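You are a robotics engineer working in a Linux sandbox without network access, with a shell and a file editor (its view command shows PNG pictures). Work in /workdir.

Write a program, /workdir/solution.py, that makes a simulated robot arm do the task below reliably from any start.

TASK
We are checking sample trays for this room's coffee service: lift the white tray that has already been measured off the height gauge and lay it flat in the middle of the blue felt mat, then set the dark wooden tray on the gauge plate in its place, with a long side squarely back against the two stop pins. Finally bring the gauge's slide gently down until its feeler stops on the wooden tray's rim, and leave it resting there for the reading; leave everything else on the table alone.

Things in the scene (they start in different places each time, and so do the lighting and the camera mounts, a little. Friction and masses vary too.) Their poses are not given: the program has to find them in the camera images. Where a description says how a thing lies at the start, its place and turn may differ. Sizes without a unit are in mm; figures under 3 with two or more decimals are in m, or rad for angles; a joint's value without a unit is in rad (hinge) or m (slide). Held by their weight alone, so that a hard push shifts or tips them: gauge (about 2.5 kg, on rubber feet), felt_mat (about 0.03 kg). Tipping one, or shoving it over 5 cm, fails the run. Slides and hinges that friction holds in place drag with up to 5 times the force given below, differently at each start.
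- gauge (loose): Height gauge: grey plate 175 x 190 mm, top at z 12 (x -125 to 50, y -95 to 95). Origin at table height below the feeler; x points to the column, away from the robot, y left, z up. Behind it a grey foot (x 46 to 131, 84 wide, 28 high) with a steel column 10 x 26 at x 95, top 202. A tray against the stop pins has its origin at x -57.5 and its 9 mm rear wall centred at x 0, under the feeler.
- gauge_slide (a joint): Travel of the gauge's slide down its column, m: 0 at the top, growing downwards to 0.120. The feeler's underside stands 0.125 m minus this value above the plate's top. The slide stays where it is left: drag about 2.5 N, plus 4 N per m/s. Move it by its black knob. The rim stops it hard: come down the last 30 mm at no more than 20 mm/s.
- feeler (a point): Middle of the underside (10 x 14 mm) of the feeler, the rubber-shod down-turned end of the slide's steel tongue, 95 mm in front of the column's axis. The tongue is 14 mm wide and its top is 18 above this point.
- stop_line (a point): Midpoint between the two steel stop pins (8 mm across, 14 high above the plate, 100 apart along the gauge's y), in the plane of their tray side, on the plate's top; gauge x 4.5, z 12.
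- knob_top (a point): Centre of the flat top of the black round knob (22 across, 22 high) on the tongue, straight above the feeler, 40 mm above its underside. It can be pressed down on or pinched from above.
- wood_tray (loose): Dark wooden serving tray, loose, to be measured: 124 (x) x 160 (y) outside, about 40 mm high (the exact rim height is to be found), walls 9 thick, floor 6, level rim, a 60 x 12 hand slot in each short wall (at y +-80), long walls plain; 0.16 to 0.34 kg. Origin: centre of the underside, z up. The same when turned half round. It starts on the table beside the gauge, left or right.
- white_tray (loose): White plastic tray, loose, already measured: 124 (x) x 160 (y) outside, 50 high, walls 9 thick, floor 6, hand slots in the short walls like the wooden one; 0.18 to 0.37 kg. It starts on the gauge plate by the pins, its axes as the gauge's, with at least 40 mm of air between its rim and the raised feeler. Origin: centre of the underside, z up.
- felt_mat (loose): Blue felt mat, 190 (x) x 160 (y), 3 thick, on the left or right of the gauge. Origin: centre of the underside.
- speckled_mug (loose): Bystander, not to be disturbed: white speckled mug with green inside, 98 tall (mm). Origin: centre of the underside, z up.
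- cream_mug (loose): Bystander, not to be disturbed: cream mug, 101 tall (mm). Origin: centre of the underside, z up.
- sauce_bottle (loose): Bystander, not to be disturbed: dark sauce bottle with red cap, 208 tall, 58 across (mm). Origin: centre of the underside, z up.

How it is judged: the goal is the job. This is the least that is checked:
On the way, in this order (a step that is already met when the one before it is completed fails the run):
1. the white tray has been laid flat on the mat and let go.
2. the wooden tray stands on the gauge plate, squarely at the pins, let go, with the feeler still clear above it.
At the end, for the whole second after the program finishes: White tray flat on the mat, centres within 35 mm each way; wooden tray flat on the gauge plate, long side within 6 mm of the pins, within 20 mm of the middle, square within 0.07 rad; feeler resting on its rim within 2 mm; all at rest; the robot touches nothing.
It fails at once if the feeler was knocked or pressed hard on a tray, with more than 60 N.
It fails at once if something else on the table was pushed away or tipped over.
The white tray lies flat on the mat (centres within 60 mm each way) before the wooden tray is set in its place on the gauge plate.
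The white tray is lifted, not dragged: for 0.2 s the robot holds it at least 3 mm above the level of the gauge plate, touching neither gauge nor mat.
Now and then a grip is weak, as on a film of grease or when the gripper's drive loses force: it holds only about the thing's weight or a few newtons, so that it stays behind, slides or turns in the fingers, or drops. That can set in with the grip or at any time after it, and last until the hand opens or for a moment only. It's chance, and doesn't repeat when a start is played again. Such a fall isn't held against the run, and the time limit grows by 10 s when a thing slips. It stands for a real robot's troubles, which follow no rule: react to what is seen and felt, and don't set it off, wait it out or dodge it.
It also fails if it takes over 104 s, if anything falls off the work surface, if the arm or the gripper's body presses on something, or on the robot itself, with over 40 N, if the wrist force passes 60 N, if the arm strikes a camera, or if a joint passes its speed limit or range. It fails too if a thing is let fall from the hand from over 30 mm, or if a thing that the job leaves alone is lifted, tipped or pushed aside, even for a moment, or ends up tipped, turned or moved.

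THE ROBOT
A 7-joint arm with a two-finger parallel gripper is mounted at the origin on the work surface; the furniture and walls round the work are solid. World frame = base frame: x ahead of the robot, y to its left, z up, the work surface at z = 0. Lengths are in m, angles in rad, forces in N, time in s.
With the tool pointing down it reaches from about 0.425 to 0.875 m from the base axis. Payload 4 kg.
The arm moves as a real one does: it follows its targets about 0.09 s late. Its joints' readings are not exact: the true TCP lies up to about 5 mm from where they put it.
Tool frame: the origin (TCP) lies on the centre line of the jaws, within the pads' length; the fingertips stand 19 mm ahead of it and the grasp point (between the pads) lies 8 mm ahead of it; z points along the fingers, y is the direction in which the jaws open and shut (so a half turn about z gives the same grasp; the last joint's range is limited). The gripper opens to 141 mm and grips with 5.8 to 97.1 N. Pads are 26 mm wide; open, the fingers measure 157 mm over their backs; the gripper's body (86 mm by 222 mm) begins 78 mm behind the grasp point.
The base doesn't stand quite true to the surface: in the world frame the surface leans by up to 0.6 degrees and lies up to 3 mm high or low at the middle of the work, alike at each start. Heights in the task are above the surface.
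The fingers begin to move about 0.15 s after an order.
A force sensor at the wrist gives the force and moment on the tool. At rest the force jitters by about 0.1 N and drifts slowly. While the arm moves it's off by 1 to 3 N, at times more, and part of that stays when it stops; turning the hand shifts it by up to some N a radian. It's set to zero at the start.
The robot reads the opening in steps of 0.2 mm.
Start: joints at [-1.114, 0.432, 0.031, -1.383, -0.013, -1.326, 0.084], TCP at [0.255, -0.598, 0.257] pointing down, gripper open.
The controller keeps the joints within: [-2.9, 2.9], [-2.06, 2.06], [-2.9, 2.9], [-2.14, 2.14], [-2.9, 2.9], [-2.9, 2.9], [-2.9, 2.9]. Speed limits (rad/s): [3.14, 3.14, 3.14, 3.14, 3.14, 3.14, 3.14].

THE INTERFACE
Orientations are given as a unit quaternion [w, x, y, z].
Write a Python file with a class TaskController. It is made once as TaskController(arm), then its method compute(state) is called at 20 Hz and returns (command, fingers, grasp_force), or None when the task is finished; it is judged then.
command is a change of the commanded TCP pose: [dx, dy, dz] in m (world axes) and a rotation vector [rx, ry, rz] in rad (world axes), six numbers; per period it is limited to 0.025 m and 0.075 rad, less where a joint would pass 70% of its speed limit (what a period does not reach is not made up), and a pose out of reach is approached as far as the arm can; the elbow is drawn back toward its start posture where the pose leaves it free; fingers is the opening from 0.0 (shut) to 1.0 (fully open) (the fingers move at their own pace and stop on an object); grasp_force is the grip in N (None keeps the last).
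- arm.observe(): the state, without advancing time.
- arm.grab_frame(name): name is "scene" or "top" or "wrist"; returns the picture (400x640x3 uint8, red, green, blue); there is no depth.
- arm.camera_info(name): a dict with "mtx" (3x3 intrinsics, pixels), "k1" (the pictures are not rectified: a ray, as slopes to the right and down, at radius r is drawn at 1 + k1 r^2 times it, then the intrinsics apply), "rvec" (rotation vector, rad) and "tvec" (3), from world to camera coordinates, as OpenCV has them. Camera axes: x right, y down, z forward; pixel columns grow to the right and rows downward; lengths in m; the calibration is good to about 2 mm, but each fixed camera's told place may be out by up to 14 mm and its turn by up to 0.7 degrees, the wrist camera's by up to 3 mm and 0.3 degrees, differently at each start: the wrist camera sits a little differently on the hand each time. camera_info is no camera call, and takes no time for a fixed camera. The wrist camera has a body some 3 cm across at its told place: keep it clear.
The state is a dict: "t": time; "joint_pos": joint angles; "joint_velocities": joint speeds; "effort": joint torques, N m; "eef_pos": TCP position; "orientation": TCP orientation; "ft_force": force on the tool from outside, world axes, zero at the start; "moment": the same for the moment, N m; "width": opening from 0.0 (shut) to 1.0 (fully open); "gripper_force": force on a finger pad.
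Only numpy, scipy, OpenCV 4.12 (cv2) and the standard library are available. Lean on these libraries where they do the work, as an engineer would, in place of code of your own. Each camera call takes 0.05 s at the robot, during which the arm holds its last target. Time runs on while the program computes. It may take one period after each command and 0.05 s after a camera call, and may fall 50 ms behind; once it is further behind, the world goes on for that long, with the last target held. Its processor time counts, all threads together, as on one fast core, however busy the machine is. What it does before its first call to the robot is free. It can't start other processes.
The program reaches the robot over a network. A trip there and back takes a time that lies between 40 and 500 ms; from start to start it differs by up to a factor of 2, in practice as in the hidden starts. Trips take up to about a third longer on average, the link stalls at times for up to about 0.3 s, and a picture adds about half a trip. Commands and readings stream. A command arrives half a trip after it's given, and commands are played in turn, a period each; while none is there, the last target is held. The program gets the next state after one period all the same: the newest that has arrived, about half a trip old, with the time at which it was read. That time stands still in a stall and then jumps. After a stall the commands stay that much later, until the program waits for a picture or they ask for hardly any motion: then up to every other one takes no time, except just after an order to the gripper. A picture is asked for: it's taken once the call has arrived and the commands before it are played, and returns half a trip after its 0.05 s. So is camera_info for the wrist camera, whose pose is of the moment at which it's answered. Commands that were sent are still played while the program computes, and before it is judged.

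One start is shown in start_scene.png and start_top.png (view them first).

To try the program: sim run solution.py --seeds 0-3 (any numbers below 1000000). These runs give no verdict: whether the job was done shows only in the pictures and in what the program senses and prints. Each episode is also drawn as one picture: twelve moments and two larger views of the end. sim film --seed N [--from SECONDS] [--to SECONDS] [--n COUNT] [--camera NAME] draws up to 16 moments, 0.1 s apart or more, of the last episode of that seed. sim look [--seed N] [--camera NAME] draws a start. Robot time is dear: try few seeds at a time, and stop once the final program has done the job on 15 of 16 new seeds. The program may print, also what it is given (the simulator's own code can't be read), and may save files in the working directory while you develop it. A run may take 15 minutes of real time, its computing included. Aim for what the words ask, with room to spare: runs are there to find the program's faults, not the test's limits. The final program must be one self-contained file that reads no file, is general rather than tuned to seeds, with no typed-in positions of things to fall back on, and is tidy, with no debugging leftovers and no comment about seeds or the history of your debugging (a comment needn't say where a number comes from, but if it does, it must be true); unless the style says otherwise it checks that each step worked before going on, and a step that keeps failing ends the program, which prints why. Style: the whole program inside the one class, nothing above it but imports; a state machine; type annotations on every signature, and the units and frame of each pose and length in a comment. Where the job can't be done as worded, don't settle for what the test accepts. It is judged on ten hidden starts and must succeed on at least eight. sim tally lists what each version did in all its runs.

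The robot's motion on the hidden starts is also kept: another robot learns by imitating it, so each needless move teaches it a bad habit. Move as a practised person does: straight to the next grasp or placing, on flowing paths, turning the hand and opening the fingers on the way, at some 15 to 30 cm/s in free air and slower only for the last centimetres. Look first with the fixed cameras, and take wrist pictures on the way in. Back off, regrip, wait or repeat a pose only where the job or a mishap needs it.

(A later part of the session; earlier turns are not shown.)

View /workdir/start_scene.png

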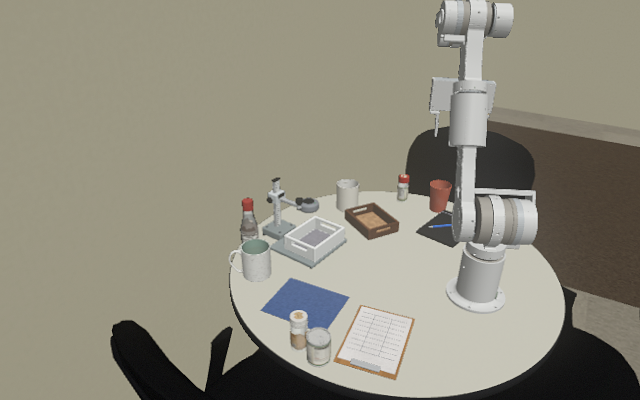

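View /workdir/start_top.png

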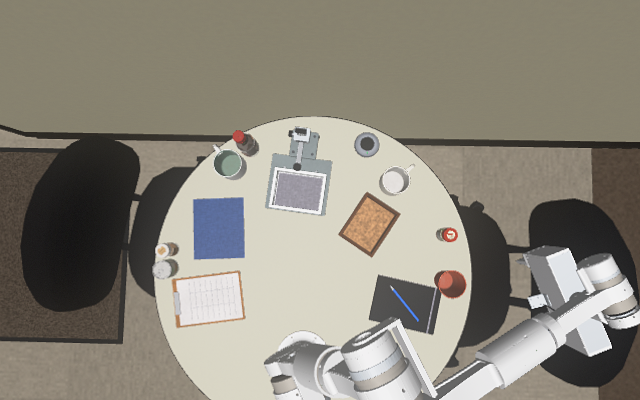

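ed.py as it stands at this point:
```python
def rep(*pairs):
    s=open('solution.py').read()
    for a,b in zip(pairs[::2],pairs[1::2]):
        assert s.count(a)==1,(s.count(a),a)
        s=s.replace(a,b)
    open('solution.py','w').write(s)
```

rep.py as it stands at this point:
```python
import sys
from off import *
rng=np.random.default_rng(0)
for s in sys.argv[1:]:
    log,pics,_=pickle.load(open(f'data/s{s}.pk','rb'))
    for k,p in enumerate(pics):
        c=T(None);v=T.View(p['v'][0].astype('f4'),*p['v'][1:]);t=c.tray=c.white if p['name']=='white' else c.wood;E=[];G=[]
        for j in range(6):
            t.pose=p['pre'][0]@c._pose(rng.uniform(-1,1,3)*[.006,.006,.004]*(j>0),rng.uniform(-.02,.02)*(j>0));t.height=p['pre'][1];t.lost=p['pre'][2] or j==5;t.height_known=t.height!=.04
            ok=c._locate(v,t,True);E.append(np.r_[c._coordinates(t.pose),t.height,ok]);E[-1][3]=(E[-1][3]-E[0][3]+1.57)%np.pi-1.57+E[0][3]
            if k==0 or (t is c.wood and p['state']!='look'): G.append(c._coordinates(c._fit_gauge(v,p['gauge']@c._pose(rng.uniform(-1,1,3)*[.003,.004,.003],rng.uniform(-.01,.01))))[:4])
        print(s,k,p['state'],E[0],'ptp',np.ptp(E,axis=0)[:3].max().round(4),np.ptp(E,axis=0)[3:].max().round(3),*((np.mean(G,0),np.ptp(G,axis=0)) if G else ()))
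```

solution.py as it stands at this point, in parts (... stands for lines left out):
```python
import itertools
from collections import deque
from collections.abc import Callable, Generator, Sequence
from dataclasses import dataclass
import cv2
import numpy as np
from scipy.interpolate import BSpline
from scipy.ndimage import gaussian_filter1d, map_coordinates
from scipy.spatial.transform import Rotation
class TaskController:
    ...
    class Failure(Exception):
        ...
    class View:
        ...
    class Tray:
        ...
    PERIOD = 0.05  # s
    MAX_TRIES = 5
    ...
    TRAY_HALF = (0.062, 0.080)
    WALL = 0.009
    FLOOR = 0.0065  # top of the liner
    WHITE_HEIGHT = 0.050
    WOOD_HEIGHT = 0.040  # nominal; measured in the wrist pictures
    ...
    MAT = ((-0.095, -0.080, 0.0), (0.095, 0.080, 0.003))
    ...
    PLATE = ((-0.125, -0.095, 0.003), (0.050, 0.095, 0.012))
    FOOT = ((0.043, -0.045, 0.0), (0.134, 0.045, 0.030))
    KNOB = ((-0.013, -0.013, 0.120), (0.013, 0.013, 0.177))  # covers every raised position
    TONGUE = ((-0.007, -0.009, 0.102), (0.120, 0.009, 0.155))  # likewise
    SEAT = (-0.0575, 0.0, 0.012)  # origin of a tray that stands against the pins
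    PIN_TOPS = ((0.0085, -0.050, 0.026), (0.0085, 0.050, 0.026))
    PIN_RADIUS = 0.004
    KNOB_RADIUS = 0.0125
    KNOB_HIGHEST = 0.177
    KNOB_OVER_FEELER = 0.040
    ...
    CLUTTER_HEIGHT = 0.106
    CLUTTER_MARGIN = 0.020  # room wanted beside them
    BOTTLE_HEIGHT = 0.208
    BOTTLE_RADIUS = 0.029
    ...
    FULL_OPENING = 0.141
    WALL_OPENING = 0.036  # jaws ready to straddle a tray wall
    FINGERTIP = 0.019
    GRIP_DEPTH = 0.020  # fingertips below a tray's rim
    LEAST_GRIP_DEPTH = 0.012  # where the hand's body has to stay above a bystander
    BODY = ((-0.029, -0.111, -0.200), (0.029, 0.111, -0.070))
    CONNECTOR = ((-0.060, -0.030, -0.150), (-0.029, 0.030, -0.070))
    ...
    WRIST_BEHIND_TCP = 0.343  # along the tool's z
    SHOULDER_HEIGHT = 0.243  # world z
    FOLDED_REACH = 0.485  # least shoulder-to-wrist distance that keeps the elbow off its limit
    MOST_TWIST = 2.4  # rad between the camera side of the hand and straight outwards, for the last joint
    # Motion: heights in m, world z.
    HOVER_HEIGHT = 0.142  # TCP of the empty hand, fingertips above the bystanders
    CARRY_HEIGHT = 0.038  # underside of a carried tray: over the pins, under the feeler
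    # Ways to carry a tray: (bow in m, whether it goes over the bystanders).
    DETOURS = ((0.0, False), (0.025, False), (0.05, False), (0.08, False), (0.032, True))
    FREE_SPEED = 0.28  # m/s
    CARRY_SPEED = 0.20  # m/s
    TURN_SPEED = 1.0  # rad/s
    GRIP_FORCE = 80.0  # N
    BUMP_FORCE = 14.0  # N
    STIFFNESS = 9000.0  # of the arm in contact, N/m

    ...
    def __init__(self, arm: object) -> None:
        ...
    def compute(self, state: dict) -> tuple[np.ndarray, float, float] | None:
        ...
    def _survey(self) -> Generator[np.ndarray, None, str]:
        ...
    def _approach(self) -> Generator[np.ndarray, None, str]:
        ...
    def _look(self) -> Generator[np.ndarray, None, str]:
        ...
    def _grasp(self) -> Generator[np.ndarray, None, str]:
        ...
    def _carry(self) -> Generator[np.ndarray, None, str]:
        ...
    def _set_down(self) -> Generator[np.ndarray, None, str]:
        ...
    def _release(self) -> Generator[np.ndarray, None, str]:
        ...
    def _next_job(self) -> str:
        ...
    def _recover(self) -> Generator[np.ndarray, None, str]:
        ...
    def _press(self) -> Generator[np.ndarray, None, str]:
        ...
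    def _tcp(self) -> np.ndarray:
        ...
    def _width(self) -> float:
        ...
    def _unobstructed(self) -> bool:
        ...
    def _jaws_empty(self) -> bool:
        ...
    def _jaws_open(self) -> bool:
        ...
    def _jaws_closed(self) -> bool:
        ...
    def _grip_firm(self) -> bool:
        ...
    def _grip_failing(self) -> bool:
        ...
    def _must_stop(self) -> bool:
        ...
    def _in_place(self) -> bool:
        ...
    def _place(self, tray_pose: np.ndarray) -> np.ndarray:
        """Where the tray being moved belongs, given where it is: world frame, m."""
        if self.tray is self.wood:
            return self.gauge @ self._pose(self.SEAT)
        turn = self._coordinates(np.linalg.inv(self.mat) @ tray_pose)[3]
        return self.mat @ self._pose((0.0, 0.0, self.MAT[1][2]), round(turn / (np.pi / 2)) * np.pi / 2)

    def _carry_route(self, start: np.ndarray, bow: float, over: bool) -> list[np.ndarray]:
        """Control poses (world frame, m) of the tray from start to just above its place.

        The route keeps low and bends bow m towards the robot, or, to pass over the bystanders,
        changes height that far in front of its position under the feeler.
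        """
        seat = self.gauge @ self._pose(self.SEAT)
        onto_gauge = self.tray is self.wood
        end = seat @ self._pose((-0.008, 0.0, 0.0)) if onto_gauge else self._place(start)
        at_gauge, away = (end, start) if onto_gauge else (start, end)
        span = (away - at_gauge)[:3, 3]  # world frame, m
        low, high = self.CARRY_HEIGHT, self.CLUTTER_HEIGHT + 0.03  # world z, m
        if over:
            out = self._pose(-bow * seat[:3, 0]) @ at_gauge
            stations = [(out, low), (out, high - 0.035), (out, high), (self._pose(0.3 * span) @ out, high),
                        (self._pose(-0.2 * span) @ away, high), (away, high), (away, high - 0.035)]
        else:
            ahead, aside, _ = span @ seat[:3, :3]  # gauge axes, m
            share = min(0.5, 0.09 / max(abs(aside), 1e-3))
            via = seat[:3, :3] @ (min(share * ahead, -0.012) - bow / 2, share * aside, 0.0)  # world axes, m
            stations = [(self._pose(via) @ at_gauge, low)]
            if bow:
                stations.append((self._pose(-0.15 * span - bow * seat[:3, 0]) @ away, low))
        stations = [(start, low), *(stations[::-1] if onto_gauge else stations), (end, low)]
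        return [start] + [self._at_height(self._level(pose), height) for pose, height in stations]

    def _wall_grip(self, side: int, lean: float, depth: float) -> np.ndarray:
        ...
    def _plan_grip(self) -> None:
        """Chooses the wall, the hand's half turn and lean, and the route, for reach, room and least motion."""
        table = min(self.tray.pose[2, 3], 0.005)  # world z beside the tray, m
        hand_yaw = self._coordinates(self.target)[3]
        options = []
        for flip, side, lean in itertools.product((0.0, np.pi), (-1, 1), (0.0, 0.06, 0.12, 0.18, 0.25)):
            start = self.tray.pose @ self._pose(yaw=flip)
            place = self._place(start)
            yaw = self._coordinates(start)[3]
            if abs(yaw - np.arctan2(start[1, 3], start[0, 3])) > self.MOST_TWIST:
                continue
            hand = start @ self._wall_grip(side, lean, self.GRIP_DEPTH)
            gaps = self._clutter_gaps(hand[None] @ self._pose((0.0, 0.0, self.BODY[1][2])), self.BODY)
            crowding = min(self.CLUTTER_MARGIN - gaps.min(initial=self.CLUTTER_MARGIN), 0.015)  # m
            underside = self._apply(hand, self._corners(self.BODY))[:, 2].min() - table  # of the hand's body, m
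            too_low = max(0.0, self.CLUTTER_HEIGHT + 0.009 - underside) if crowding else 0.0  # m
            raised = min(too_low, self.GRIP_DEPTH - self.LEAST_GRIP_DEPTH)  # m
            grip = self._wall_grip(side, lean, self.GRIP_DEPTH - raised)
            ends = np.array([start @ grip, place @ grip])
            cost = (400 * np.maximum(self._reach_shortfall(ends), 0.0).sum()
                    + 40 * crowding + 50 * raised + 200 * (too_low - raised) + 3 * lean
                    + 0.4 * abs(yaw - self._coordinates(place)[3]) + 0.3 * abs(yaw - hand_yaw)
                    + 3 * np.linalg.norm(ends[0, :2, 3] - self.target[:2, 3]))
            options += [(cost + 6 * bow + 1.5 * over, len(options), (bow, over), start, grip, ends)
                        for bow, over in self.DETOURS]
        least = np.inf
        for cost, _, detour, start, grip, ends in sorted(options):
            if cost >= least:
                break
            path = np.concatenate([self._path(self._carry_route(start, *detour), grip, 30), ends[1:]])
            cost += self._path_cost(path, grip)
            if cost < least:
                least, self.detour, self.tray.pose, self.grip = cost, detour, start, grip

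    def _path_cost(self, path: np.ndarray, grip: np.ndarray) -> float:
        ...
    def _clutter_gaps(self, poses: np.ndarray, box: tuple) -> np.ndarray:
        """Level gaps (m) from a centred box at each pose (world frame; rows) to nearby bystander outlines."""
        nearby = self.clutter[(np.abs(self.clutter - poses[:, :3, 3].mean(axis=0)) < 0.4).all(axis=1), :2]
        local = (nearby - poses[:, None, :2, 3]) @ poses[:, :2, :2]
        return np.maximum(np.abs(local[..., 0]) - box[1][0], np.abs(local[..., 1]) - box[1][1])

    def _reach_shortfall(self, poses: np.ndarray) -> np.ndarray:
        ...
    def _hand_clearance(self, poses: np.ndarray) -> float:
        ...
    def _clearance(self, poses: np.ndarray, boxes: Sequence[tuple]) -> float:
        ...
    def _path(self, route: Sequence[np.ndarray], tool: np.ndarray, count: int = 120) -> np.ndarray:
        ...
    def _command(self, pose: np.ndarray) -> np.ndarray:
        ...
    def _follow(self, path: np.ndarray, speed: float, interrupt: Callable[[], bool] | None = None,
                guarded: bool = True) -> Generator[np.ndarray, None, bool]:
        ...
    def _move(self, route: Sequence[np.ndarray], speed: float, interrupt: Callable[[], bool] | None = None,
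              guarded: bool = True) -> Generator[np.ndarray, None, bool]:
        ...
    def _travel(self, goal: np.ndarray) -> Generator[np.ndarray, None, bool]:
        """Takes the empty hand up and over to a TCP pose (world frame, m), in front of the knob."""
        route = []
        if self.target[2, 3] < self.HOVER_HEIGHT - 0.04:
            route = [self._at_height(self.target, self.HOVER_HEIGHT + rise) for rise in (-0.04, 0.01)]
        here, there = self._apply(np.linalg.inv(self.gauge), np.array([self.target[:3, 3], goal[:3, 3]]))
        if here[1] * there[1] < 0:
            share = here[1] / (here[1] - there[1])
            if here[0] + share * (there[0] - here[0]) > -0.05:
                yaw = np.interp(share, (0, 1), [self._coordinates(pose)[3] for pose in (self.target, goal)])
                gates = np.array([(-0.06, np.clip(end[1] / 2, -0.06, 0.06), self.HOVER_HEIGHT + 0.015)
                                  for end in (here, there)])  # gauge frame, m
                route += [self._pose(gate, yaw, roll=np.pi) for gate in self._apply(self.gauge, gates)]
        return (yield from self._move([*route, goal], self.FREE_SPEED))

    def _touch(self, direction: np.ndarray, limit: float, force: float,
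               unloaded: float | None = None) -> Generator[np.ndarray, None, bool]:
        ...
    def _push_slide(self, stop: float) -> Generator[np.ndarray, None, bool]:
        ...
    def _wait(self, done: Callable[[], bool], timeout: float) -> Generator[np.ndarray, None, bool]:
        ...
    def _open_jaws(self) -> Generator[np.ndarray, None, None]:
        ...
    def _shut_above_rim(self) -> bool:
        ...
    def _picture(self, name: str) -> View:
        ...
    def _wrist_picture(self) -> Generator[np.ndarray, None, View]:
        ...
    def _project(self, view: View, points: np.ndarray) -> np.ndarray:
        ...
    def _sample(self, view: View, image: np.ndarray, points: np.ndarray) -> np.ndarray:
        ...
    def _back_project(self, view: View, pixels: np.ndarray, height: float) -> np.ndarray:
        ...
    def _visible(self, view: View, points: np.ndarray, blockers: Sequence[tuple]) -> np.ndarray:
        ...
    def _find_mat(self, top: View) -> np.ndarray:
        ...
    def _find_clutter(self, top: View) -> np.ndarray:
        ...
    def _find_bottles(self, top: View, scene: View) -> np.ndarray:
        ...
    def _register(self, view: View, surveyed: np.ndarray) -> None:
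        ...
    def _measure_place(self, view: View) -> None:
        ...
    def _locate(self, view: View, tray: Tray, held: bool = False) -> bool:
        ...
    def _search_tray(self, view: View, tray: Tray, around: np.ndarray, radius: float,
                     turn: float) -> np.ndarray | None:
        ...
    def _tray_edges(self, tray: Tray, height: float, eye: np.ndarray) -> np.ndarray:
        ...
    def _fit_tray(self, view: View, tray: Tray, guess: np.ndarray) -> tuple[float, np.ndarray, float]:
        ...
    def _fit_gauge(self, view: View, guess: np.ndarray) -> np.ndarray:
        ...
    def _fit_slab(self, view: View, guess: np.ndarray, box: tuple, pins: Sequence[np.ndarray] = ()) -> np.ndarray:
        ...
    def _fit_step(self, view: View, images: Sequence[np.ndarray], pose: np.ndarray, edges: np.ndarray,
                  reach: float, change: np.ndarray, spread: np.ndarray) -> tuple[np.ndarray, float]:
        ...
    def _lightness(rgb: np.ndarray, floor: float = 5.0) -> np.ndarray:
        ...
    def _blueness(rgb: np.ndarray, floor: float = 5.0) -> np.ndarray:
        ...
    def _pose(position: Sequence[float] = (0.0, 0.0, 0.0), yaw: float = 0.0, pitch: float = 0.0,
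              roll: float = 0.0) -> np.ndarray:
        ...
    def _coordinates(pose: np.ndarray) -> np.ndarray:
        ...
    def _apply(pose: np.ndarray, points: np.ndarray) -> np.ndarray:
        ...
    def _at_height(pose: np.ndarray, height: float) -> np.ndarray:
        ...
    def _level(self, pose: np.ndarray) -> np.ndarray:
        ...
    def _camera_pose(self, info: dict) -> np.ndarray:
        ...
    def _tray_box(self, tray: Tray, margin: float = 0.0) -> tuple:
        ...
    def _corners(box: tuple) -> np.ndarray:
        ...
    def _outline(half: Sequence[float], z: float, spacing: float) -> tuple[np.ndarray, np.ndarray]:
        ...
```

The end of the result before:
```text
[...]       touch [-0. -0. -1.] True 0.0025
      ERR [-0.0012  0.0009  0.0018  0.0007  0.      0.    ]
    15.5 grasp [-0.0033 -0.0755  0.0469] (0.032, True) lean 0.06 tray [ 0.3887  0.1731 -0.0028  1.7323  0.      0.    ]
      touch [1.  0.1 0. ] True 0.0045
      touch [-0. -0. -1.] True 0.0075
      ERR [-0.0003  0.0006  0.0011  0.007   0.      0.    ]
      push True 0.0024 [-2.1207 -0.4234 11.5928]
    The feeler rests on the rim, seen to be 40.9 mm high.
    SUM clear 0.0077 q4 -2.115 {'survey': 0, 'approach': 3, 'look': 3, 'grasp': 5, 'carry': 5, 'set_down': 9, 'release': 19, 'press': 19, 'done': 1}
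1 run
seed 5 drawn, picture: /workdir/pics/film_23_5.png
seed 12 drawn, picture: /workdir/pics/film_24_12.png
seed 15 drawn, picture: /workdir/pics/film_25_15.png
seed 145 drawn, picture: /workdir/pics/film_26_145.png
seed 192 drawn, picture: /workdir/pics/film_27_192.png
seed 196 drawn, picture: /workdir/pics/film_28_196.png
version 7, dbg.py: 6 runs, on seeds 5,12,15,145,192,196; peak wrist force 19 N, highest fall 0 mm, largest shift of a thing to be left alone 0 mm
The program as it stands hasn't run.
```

```bash
cd /workdir; python3 - <<'E'
from ed import rep
s=open('solution.py').read()
def part(a,b): return s[s.index(a):s.index(b)]
rep(part('    # Ways to carry','    FREE_SPEED'),'''    # Ways to carry a tray: bow at the gauge (m), bow at the other end (m), whether over the bystanders.
    DETOURS = ((0.0, 0.0, False), (0.03, 0.0, False), (0.06, 0.0, False), (0.0, 0.03, False),
               (0.02, 0.05, False), (0.05, 0.07, False), (0.032, 0.0, True))
''','bow: float, over: bool)','bow: float, far_bow: float, over: bool)',
part('        The route keeps low','        """\n        seat = self.gauge @'),'''        A low route bends towards the robot, by bow m at the gauge and far_bow m at its other end.
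        A route over the bystanders changes height bow m in front of the position under the feeler.
''','- bow / 2,','- bow,','            if bow:','            if far_bow:','-0.15 * span - bow *','-0.15 * span - far_bow *',
'6 * bow + 1.5 * over, len(options), (bow, over)','5 * (bow + far_bow) + 1.5 * over, len(options), (bow, far_bow, over)','for bow, over in','for bow, far_bow, over in',
'''        return np.maximum(np.abs(local[..., 0]) - box[1][0], np.abs(local[..., 1]) - box[1][1])
''','''        x, y = np.abs(local[..., 0]) - box[1][0], np.abs(local[..., 1]) - box[1][1]
        return np.hypot(np.maximum(x, 0.0), np.maximum(y, 0.0)) + np.minimum(np.maximum(x, y), 0.0)
''')
E
OPENBLAS_NUM_THREADS=1 python3 stress.py; sed -n 105,345p solution.py; awk 'length>120{print FILENAME":"FNR": "$0}' solution.py
```

View /workdir/pics/film_27_192.png

```text
109 ODD [ 0.3895 -0.1038] [ 0.3923 -0.3418]
196 ODD [ 0.3942 -0.1393] [0.3748 0.1534]
[ 0.     -0.082  -0.003   0.0001  0.1121 -0.043  -0.0682 -0.0074  0.0001  0.0991 -0.0267]
[199.       0.0046   0.016    0.0914   0.122    0.0047   0.0041   0.016    0.0745   0.115    0.0066]
[[  6.      -0.0314   0.016    0.0008   0.122    0.      -0.0223   0.0034   0.001    0.115    0.0051]
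 [  7.      -0.0219   0.016    0.0007   0.122   -0.0233  -0.0086  -0.0074   0.012    0.115   -0.0047]
 [ 23.      -0.0094   0.0118   0.0015   0.1154  -0.0273  -0.0088   0.016    0.001    0.115    0.    ]
 [103.       0.0021   0.0118   0.0007   0.1154  -0.0012  -0.0041   0.0114   0.0022   0.1104   0.    ]
 [109.       0.0011   0.0108   0.049    0.1121   0.      -0.0046   0.0114   0.0006   0.1104   0.0066]
 [125.      -0.0229  -0.003    0.0008   0.122   -0.0023  -0.0379   0.016    0.0307   0.109    0.    ]
 [145.       0.0005   0.016    0.0324   0.122    0.      -0.0111   0.016    0.0001   0.115    0.    ]
 [190.      -0.0104   0.0121   0.0308   0.1179  -0.0054  -0.0092   0.0116   0.0223   0.1071   0.0063]
 [192.       0.0011   0.0122   0.0007   0.1201   0.      -0.0179   0.016    0.0009   0.115    0.    ]
 [194.       0.002    0.016    0.0009   0.122   -0.0069   0.0007   0.016    0.0038   0.115    0.    ]]
0.20912757199999987 0.032167625923387115
        self.arm = arm
        self.states: dict[str, Callable[[], Generator]] = {
            "survey": self._survey, "approach": self._approach, "look": self._look,
            "grasp": self._grasp, "carry": self._carry, "set_down": self._set_down,
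            "release": self._release, "recover": self._recover, "press": self._press}
        self.state = "survey"
        self.running = self._survey()
        self.sensed: dict = {}
        self.loads: deque = deque(maxlen=3)  # latest sizes of the wrist force, N
        self.white = self.Tray("white", self.WHITE_HEIGHT, height_known=True, border=0.0016)
        self.wood = self.Tray("wooden", self.WOOD_HEIGHT, height_known=False, border=0.001)
        self.tray = self.white  # the tray being moved
        self.target = np.eye(4)  # commanded TCP, world frame, m
        self.opening = self.FULL_OPENING  # commanded gap between the pads, m
        self.grip = np.eye(4)  # TCP in the frame of the tray being moved, m
        self.detour = self.DETOURS[0]  # the route chosen for it
        self.gauge = np.eye(4)  # world frame, m
        self.mat = np.eye(4)  # world frame, m
        self.clutter = np.empty((0, 3))  # outline points of the bystanders, world frame, m
        self.bottles = np.empty((0, 3))  # caps seen at the bottle's height, world frame, m
        self.registered = False  # the survey has been aligned with the wrist camera
        self.wrist_info: dict = {}
        self.hand_eye = np.eye(4)  # wrist camera in the tool frame, m
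        self.lag = 0.0  # from giving a command to sensing its effect, s
        self.held_width = self.WALL  # gap between the pads when the grip closed, m
        self.press_tries = 0

    def compute(self, state: dict) -> tuple[np.ndarray, float, float] | None:
        """Runs the current state for one period, moving on to the next when it ends."""
        if state["t"] != self.sensed.get("t"):
            self.loads.append(np.linalg.norm(state["ft_force"]))
        self.sensed = state
        while self.state in self.states:
            try:
                command = next(self.running)
                return command, self.opening / self.FULL_OPENING, self.GRIP_FORCE
            except StopIteration as end:
                self.state = end.value
                if self.state in self.states:
                    self.running = self.states[self.state]()
            except self.Failure as why:
                print(f"Stopped in state '{self.state}': {why}")
                self.state = "failed"
        return None

    def _survey(self) -> Generator[np.ndarray, None, str]:
        """Finds everything roughly with the fixed cameras."""
        self.target = self._tcp()
        top, scene = self._picture("top"), self._picture("scene")
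        asked = self.sensed["t"]
        self.wrist_info = self.arm.camera_info("wrist")
        self.sensed = self.arm.observe()
        self.lag = float(np.clip(min(self.sensed["t"] - asked, asked / 2.5), 0.04, 0.6)) + 0.14
        self.hand_eye = np.linalg.inv(self._tcp()) @ self._camera_pose(self.wrist_info)
        below_camera = top.pose[:2, 3]  # world frame, m
        for tray, level, turn in ((self.white, self.SEAT[2], np.pi / 4), (self.wood, 0.0, np.pi / 2)):
            tray.pose = self._search_tray(top, tray, self._pose((*below_camera, level)), 0.45, turn)
            if tray.pose is None:
                raise self.Failure(f"the {tray.name} tray is not in the top picture")
        self.gauge = self.white.pose @ np.linalg.inv(self._pose(self.SEAT))
        self.mat = self._find_mat(top)
        self.clutter = self._find_clutter(top)
        self.bottles = self._find_bottles(top, scene)
        self.opening = self.WALL_OPENING
        yield np.zeros(6)
        return "approach"

    def _approach(self) -> Generator[np.ndarray, None, str]:
        """Brings the open hand above the wall by which the tray is to be taken."""
        self.tray.tries += 1
        if self.tray.tries > self.MAX_TRIES:
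            raise self.Failure(f"the {self.tray.name} tray is not in place after {self.MAX_TRIES} tries")
        self._plan_grip()
        whole_view = self._pose((-0.015, 0.0, 0.0))  # keeps the hand from hiding a wall: tray frame, m
        if (yield from self._travel(self._at_height(self.tray.pose @ whole_view @ self.grip, self.HOVER_HEIGHT))):
            return "look"
        print(f"The hand met something on its way to the {self.tray.name} tray: going higher.")
        yield from self._move([self._at_height(self.target, self.target[2, 3] + 0.05)], 0.1)
        return "approach"

    def _look(self) -> Generator[np.ndarray, None, str]:
        """Measures the tray from above with the wrist camera and settles the grip."""
        tray, expected = self.tray, self.tray.pose
        view = yield from self._wrist_picture()
        if not self._locate(view, tray):
            tray.lost = True
            yield from self._travel(self._at_height(self.target, 2 * self.HOVER_HEIGHT))
            view = yield from self._wrist_picture()
            if not self._locate(view, tray):
                raise self.Failure(f"the wrist camera cannot find the {tray.name} tray")
        if not self.registered:
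            self._register(view, expected)
        if np.linalg.norm((self._place(tray.pose) - tray.pose)[:2, 3]) < 0.02:
            self._measure_place(view)
            if self._in_place():
                return self._next_job()
        self._plan_grip()
        offset = (tray.pose @ self.grip)[:2, 3] - self.target[:2, 3]  # world frame, m
        return "grasp" if np.linalg.norm(offset) < 0.08 else "approach"

    def _grasp(self) -> Generator[np.ndarray, None, str]:
        """Comes down astride the wall, closes, and checks that a wall is between the pads."""
        goal = self.tray.pose @ self.grip
        lined_up = [self._at_height(goal, self.HOVER_HEIGHT - drop) for drop in (0.012, 0.04)]
        if not (yield from self._move([*lined_up, goal], self.CARRY_SPEED)):
            print(f"The hand met something on its way down to the {self.tray.name} tray.")
            return "approach"
        for _ in range(3):
            self.opening = 0.0
            yield from self._wait(self._jaws_closed, 1.5 + self.lag)
            firm = yield from self._wait(self._grip_firm, 0.4)
            self.held_width = self._width()
            if abs(self.held_width - self.WALL) > 0.002:
                break
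            if firm:
                return "carry"
            print(f"The grip on the {self.tray.name} tray feels weak: closing again.")
            yield from self._open_jaws()
        return "recover"

    def _carry(self) -> Generator[np.ndarray, None, str]:
        """Lifts the tray and carries it to just above its place, minding the grip."""
        route = self._carry_route(self.target @ np.linalg.inv(self.grip), *self.detour)
        arrived = yield from self._follow(self._path(route, self.grip), self.CARRY_SPEED, self._must_stop)
        return "set_down" if arrived else "recover"

    def _set_down(self) -> Generator[np.ndarray, None, str]:
        """Sees the held tray and its place in one picture, then puts it there by touch."""
        tray = self.tray
        view = yield from self._wrist_picture()
        tray.pose = expected = self._tcp() @ np.linalg.inv(self.grip)
        if self._grip_failing() or not self._locate(view, tray, held=True):
            return "recover"
        moved = np.linalg.inv(expected) @ tray.pose  # tray frame, m
        if Rotation.from_matrix(moved[:3, :3]).magnitude() > 0.09:
            return "recover"
        self.grip = np.linalg.inv(tray.pose) @ self._tcp()
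        self._measure_place(view)
        place = self._place(tray.pose)
        hanging = self.sensed["ft_force"][2]
        gap = 0.002 if tray is self.wood else 0.0  # left to the pins, m
        stages = [(-2 * gap, 0.0, 0.016), (-gap, 0.0, 0.0055)]  # frame of the place, m
        route = [place @ self._pose(stage) @ self.grip for stage in stages]
        if not (yield from self._move(route, 0.08, self._grip_failing)):
            return "recover"
        if tray is self.wood:
            yield from self._touch(place[:3, 0], 0.010, 1.5)
        return "release" if (yield from self._touch(-place[:3, 2], 0.016, 3.5, hanging)) else "recover"

    def _release(self) -> Generator[np.ndarray, None, str]:
        """Lets go and checks in a picture that the tray lies where it should."""
        tray = self.tray
        tray.pose = self._tcp() @ np.linalg.inv(self.grip)
        felt = tray.pose[2, 3]  # level at which it touched down, world z, m
        yield from self._open_jaws()
        view = self._picture("wrist")
        if not self._locate(view, tray):
            tray.lost = True
            return "approach"
        self._measure_place(view)
        if not self._in_place():
            print(f"The {tray.name} tray is not quite in its place: taking it again.")
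            return "approach"
        tray.pose = self._at_height(self._level(tray.pose), felt)
        return self._next_job()

    def _next_job(self) -> str:
        """The state that follows once the tray being moved is in its place."""
        if self.tray is self.wood:
            return "press"
        self.tray = self.wood
        return "approach"

    def _recover(self) -> Generator[np.ndarray, None, str]:
        """After a slip: lowers whatever is still between the fingers, and lets go."""
        print(f"The grip on the {self.tray.name} tray failed: taking it again.")
        self.tray.pose = self._level(self._at_height(self._tcp() @ np.linalg.inv(self.grip), 0.005))
        self.tray.lost = True
        yield from self._wait(self._jaws_empty, self.lag)
        above_table = (self.target @ np.linalg.inv(self.grip))[2, 3]  # m
        if self.sensed["ft_force"][2] < 6.0:
            yield from self._touch(np.array([0.0, 0.0, -1.0]), above_table, 4.0)
        yield from self._open_jaws()
        return "approach"

    def _press(self) -> Generator[np.ndarray, None, str]:
        """Pushes the knob down with the shut fingertips until the rim stops the feeler."""
        self.press_tries += 1
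        rim = (self.wood.pose @ (-self.SEAT[0], 0.0, self.wood.height, 1.0))[2]  # world z, m
        stop = rim + self.KNOB_OVER_FEELER + self.FINGERTIP  # TCP with the feeler on the rim, world z, m
        clear = self.gauge[2, 3] + self.KNOB_HIGHEST + self.FINGERTIP + 0.012  # TCP, world z, m
        over_knob = self._at_height(self.gauge @ self._pose(roll=np.pi), clear)
        arc = [self._at_height(self.target, clear - 0.03), self._at_height(self.target, clear + 0.005),
               self._at_height(over_knob, clear + 0.005), self._at_height(over_knob, clear - 0.008)]
        if not (yield from self._move(arc, self.CARRY_SPEED, self._shut_above_rim)):
            raise self.Failure("the hand met something on its way to the knob")
        seated = yield from self._push_slide(stop)
        yield from self._move([self._at_height(self.target, self.target[2, 3] + 0.04)], 0.15, guarded=False)
        if seated:
            print(f"The feeler rests on the rim, seen to be {self.wood.height * 1000:.1f} mm high.")
            return "done"
        if self.press_tries >= 3:
            raise self.Failure("the slide does not stop at the height of the rim")
        yield from self._move([over_knob, self._at_height(self.wood.pose @ self.grip, clear)], self.CARRY_SPEED)
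        view = yield from self._wrist_picture()
        if not self._locate(view, self.wood):
            raise self.Failure("the wooden tray is no longer seen on the gauge")
        self._measure_place(view)
        return "press"

    # ------------------------------------------------------------------ sensing

    def _tcp(self) -> np.ndarray:
        """Measured TCP pose: world frame, m."""
        pose = self._pose(self.sensed["eef_pos"])
        pose[:3, :3] = Rotation.from_quat(self.sensed["orientation"], scalar_first=True).as_matrix()
        return pose

    def _width(self) -> float:
        """Measured gap between the pads, m."""
        return self.sensed["width"] * self.FULL_OPENING

    def _unobstructed(self) -> bool:
        """False under a lasting load; the short jolt of a stalled link does not count."""
        return min(self.loads) < self.BUMP_FORCE

    def _jaws_empty(self) -> bool:
        return self._width() < self.WALL / 2

    def _jaws_open(self) -> bool:
        return self._width() > self.WALL + 0.006

    def _jaws_closed(self) -> bool:
        return self._width() < self.WALL + 0.0004

    def _grip_firm(self) -> bool:
        return self.sensed["gripper_force"] > 0.7 * self.GRIP_FORCE

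    def _grip_failing(self) -> bool:
        """The wall has left the pads, or the tray's weight is prying them apart."""
        return abs(self._width() - self.held_width) > 0.0012
solution.py:470:         tops = self._apply(self.gauge, np.array([(0.0, 0.0, self.KNOB_HIGHEST), (0.045, 0.0, 0.177), (0.095, 0.0, 0.185)]))
solution.py:629:         blockers = [(tcp, part) for part in parts] + [(self.gauge, part) for part in (self.KNOB, self.TONGUE, self.FOOT)]
solution.py:786:                 score += np.sqrt(np.maximum(np.roll(strip, offset, axis), 0)) + np.sqrt(np.maximum(np.roll(strip, -offset, axis), 0))
solution.py:887:             profiles[rows] += self._sample(view, image, self._apply(pose, lines[rows] + aside * tangents[rows, None])) / 3
Traceback (most recent call last):
  File "/workdir/stress.py", line 22, in <module>
    print(np.reshape(OV,(-1,2)).mean(0),[R[np.array(OV[k::2]),0] for k in(0,1)])
                                         ~^^^^^^^^^^^^^^^^^^^^^^
IndexError: arrays used as indices must be of integer (or boolean) type
```

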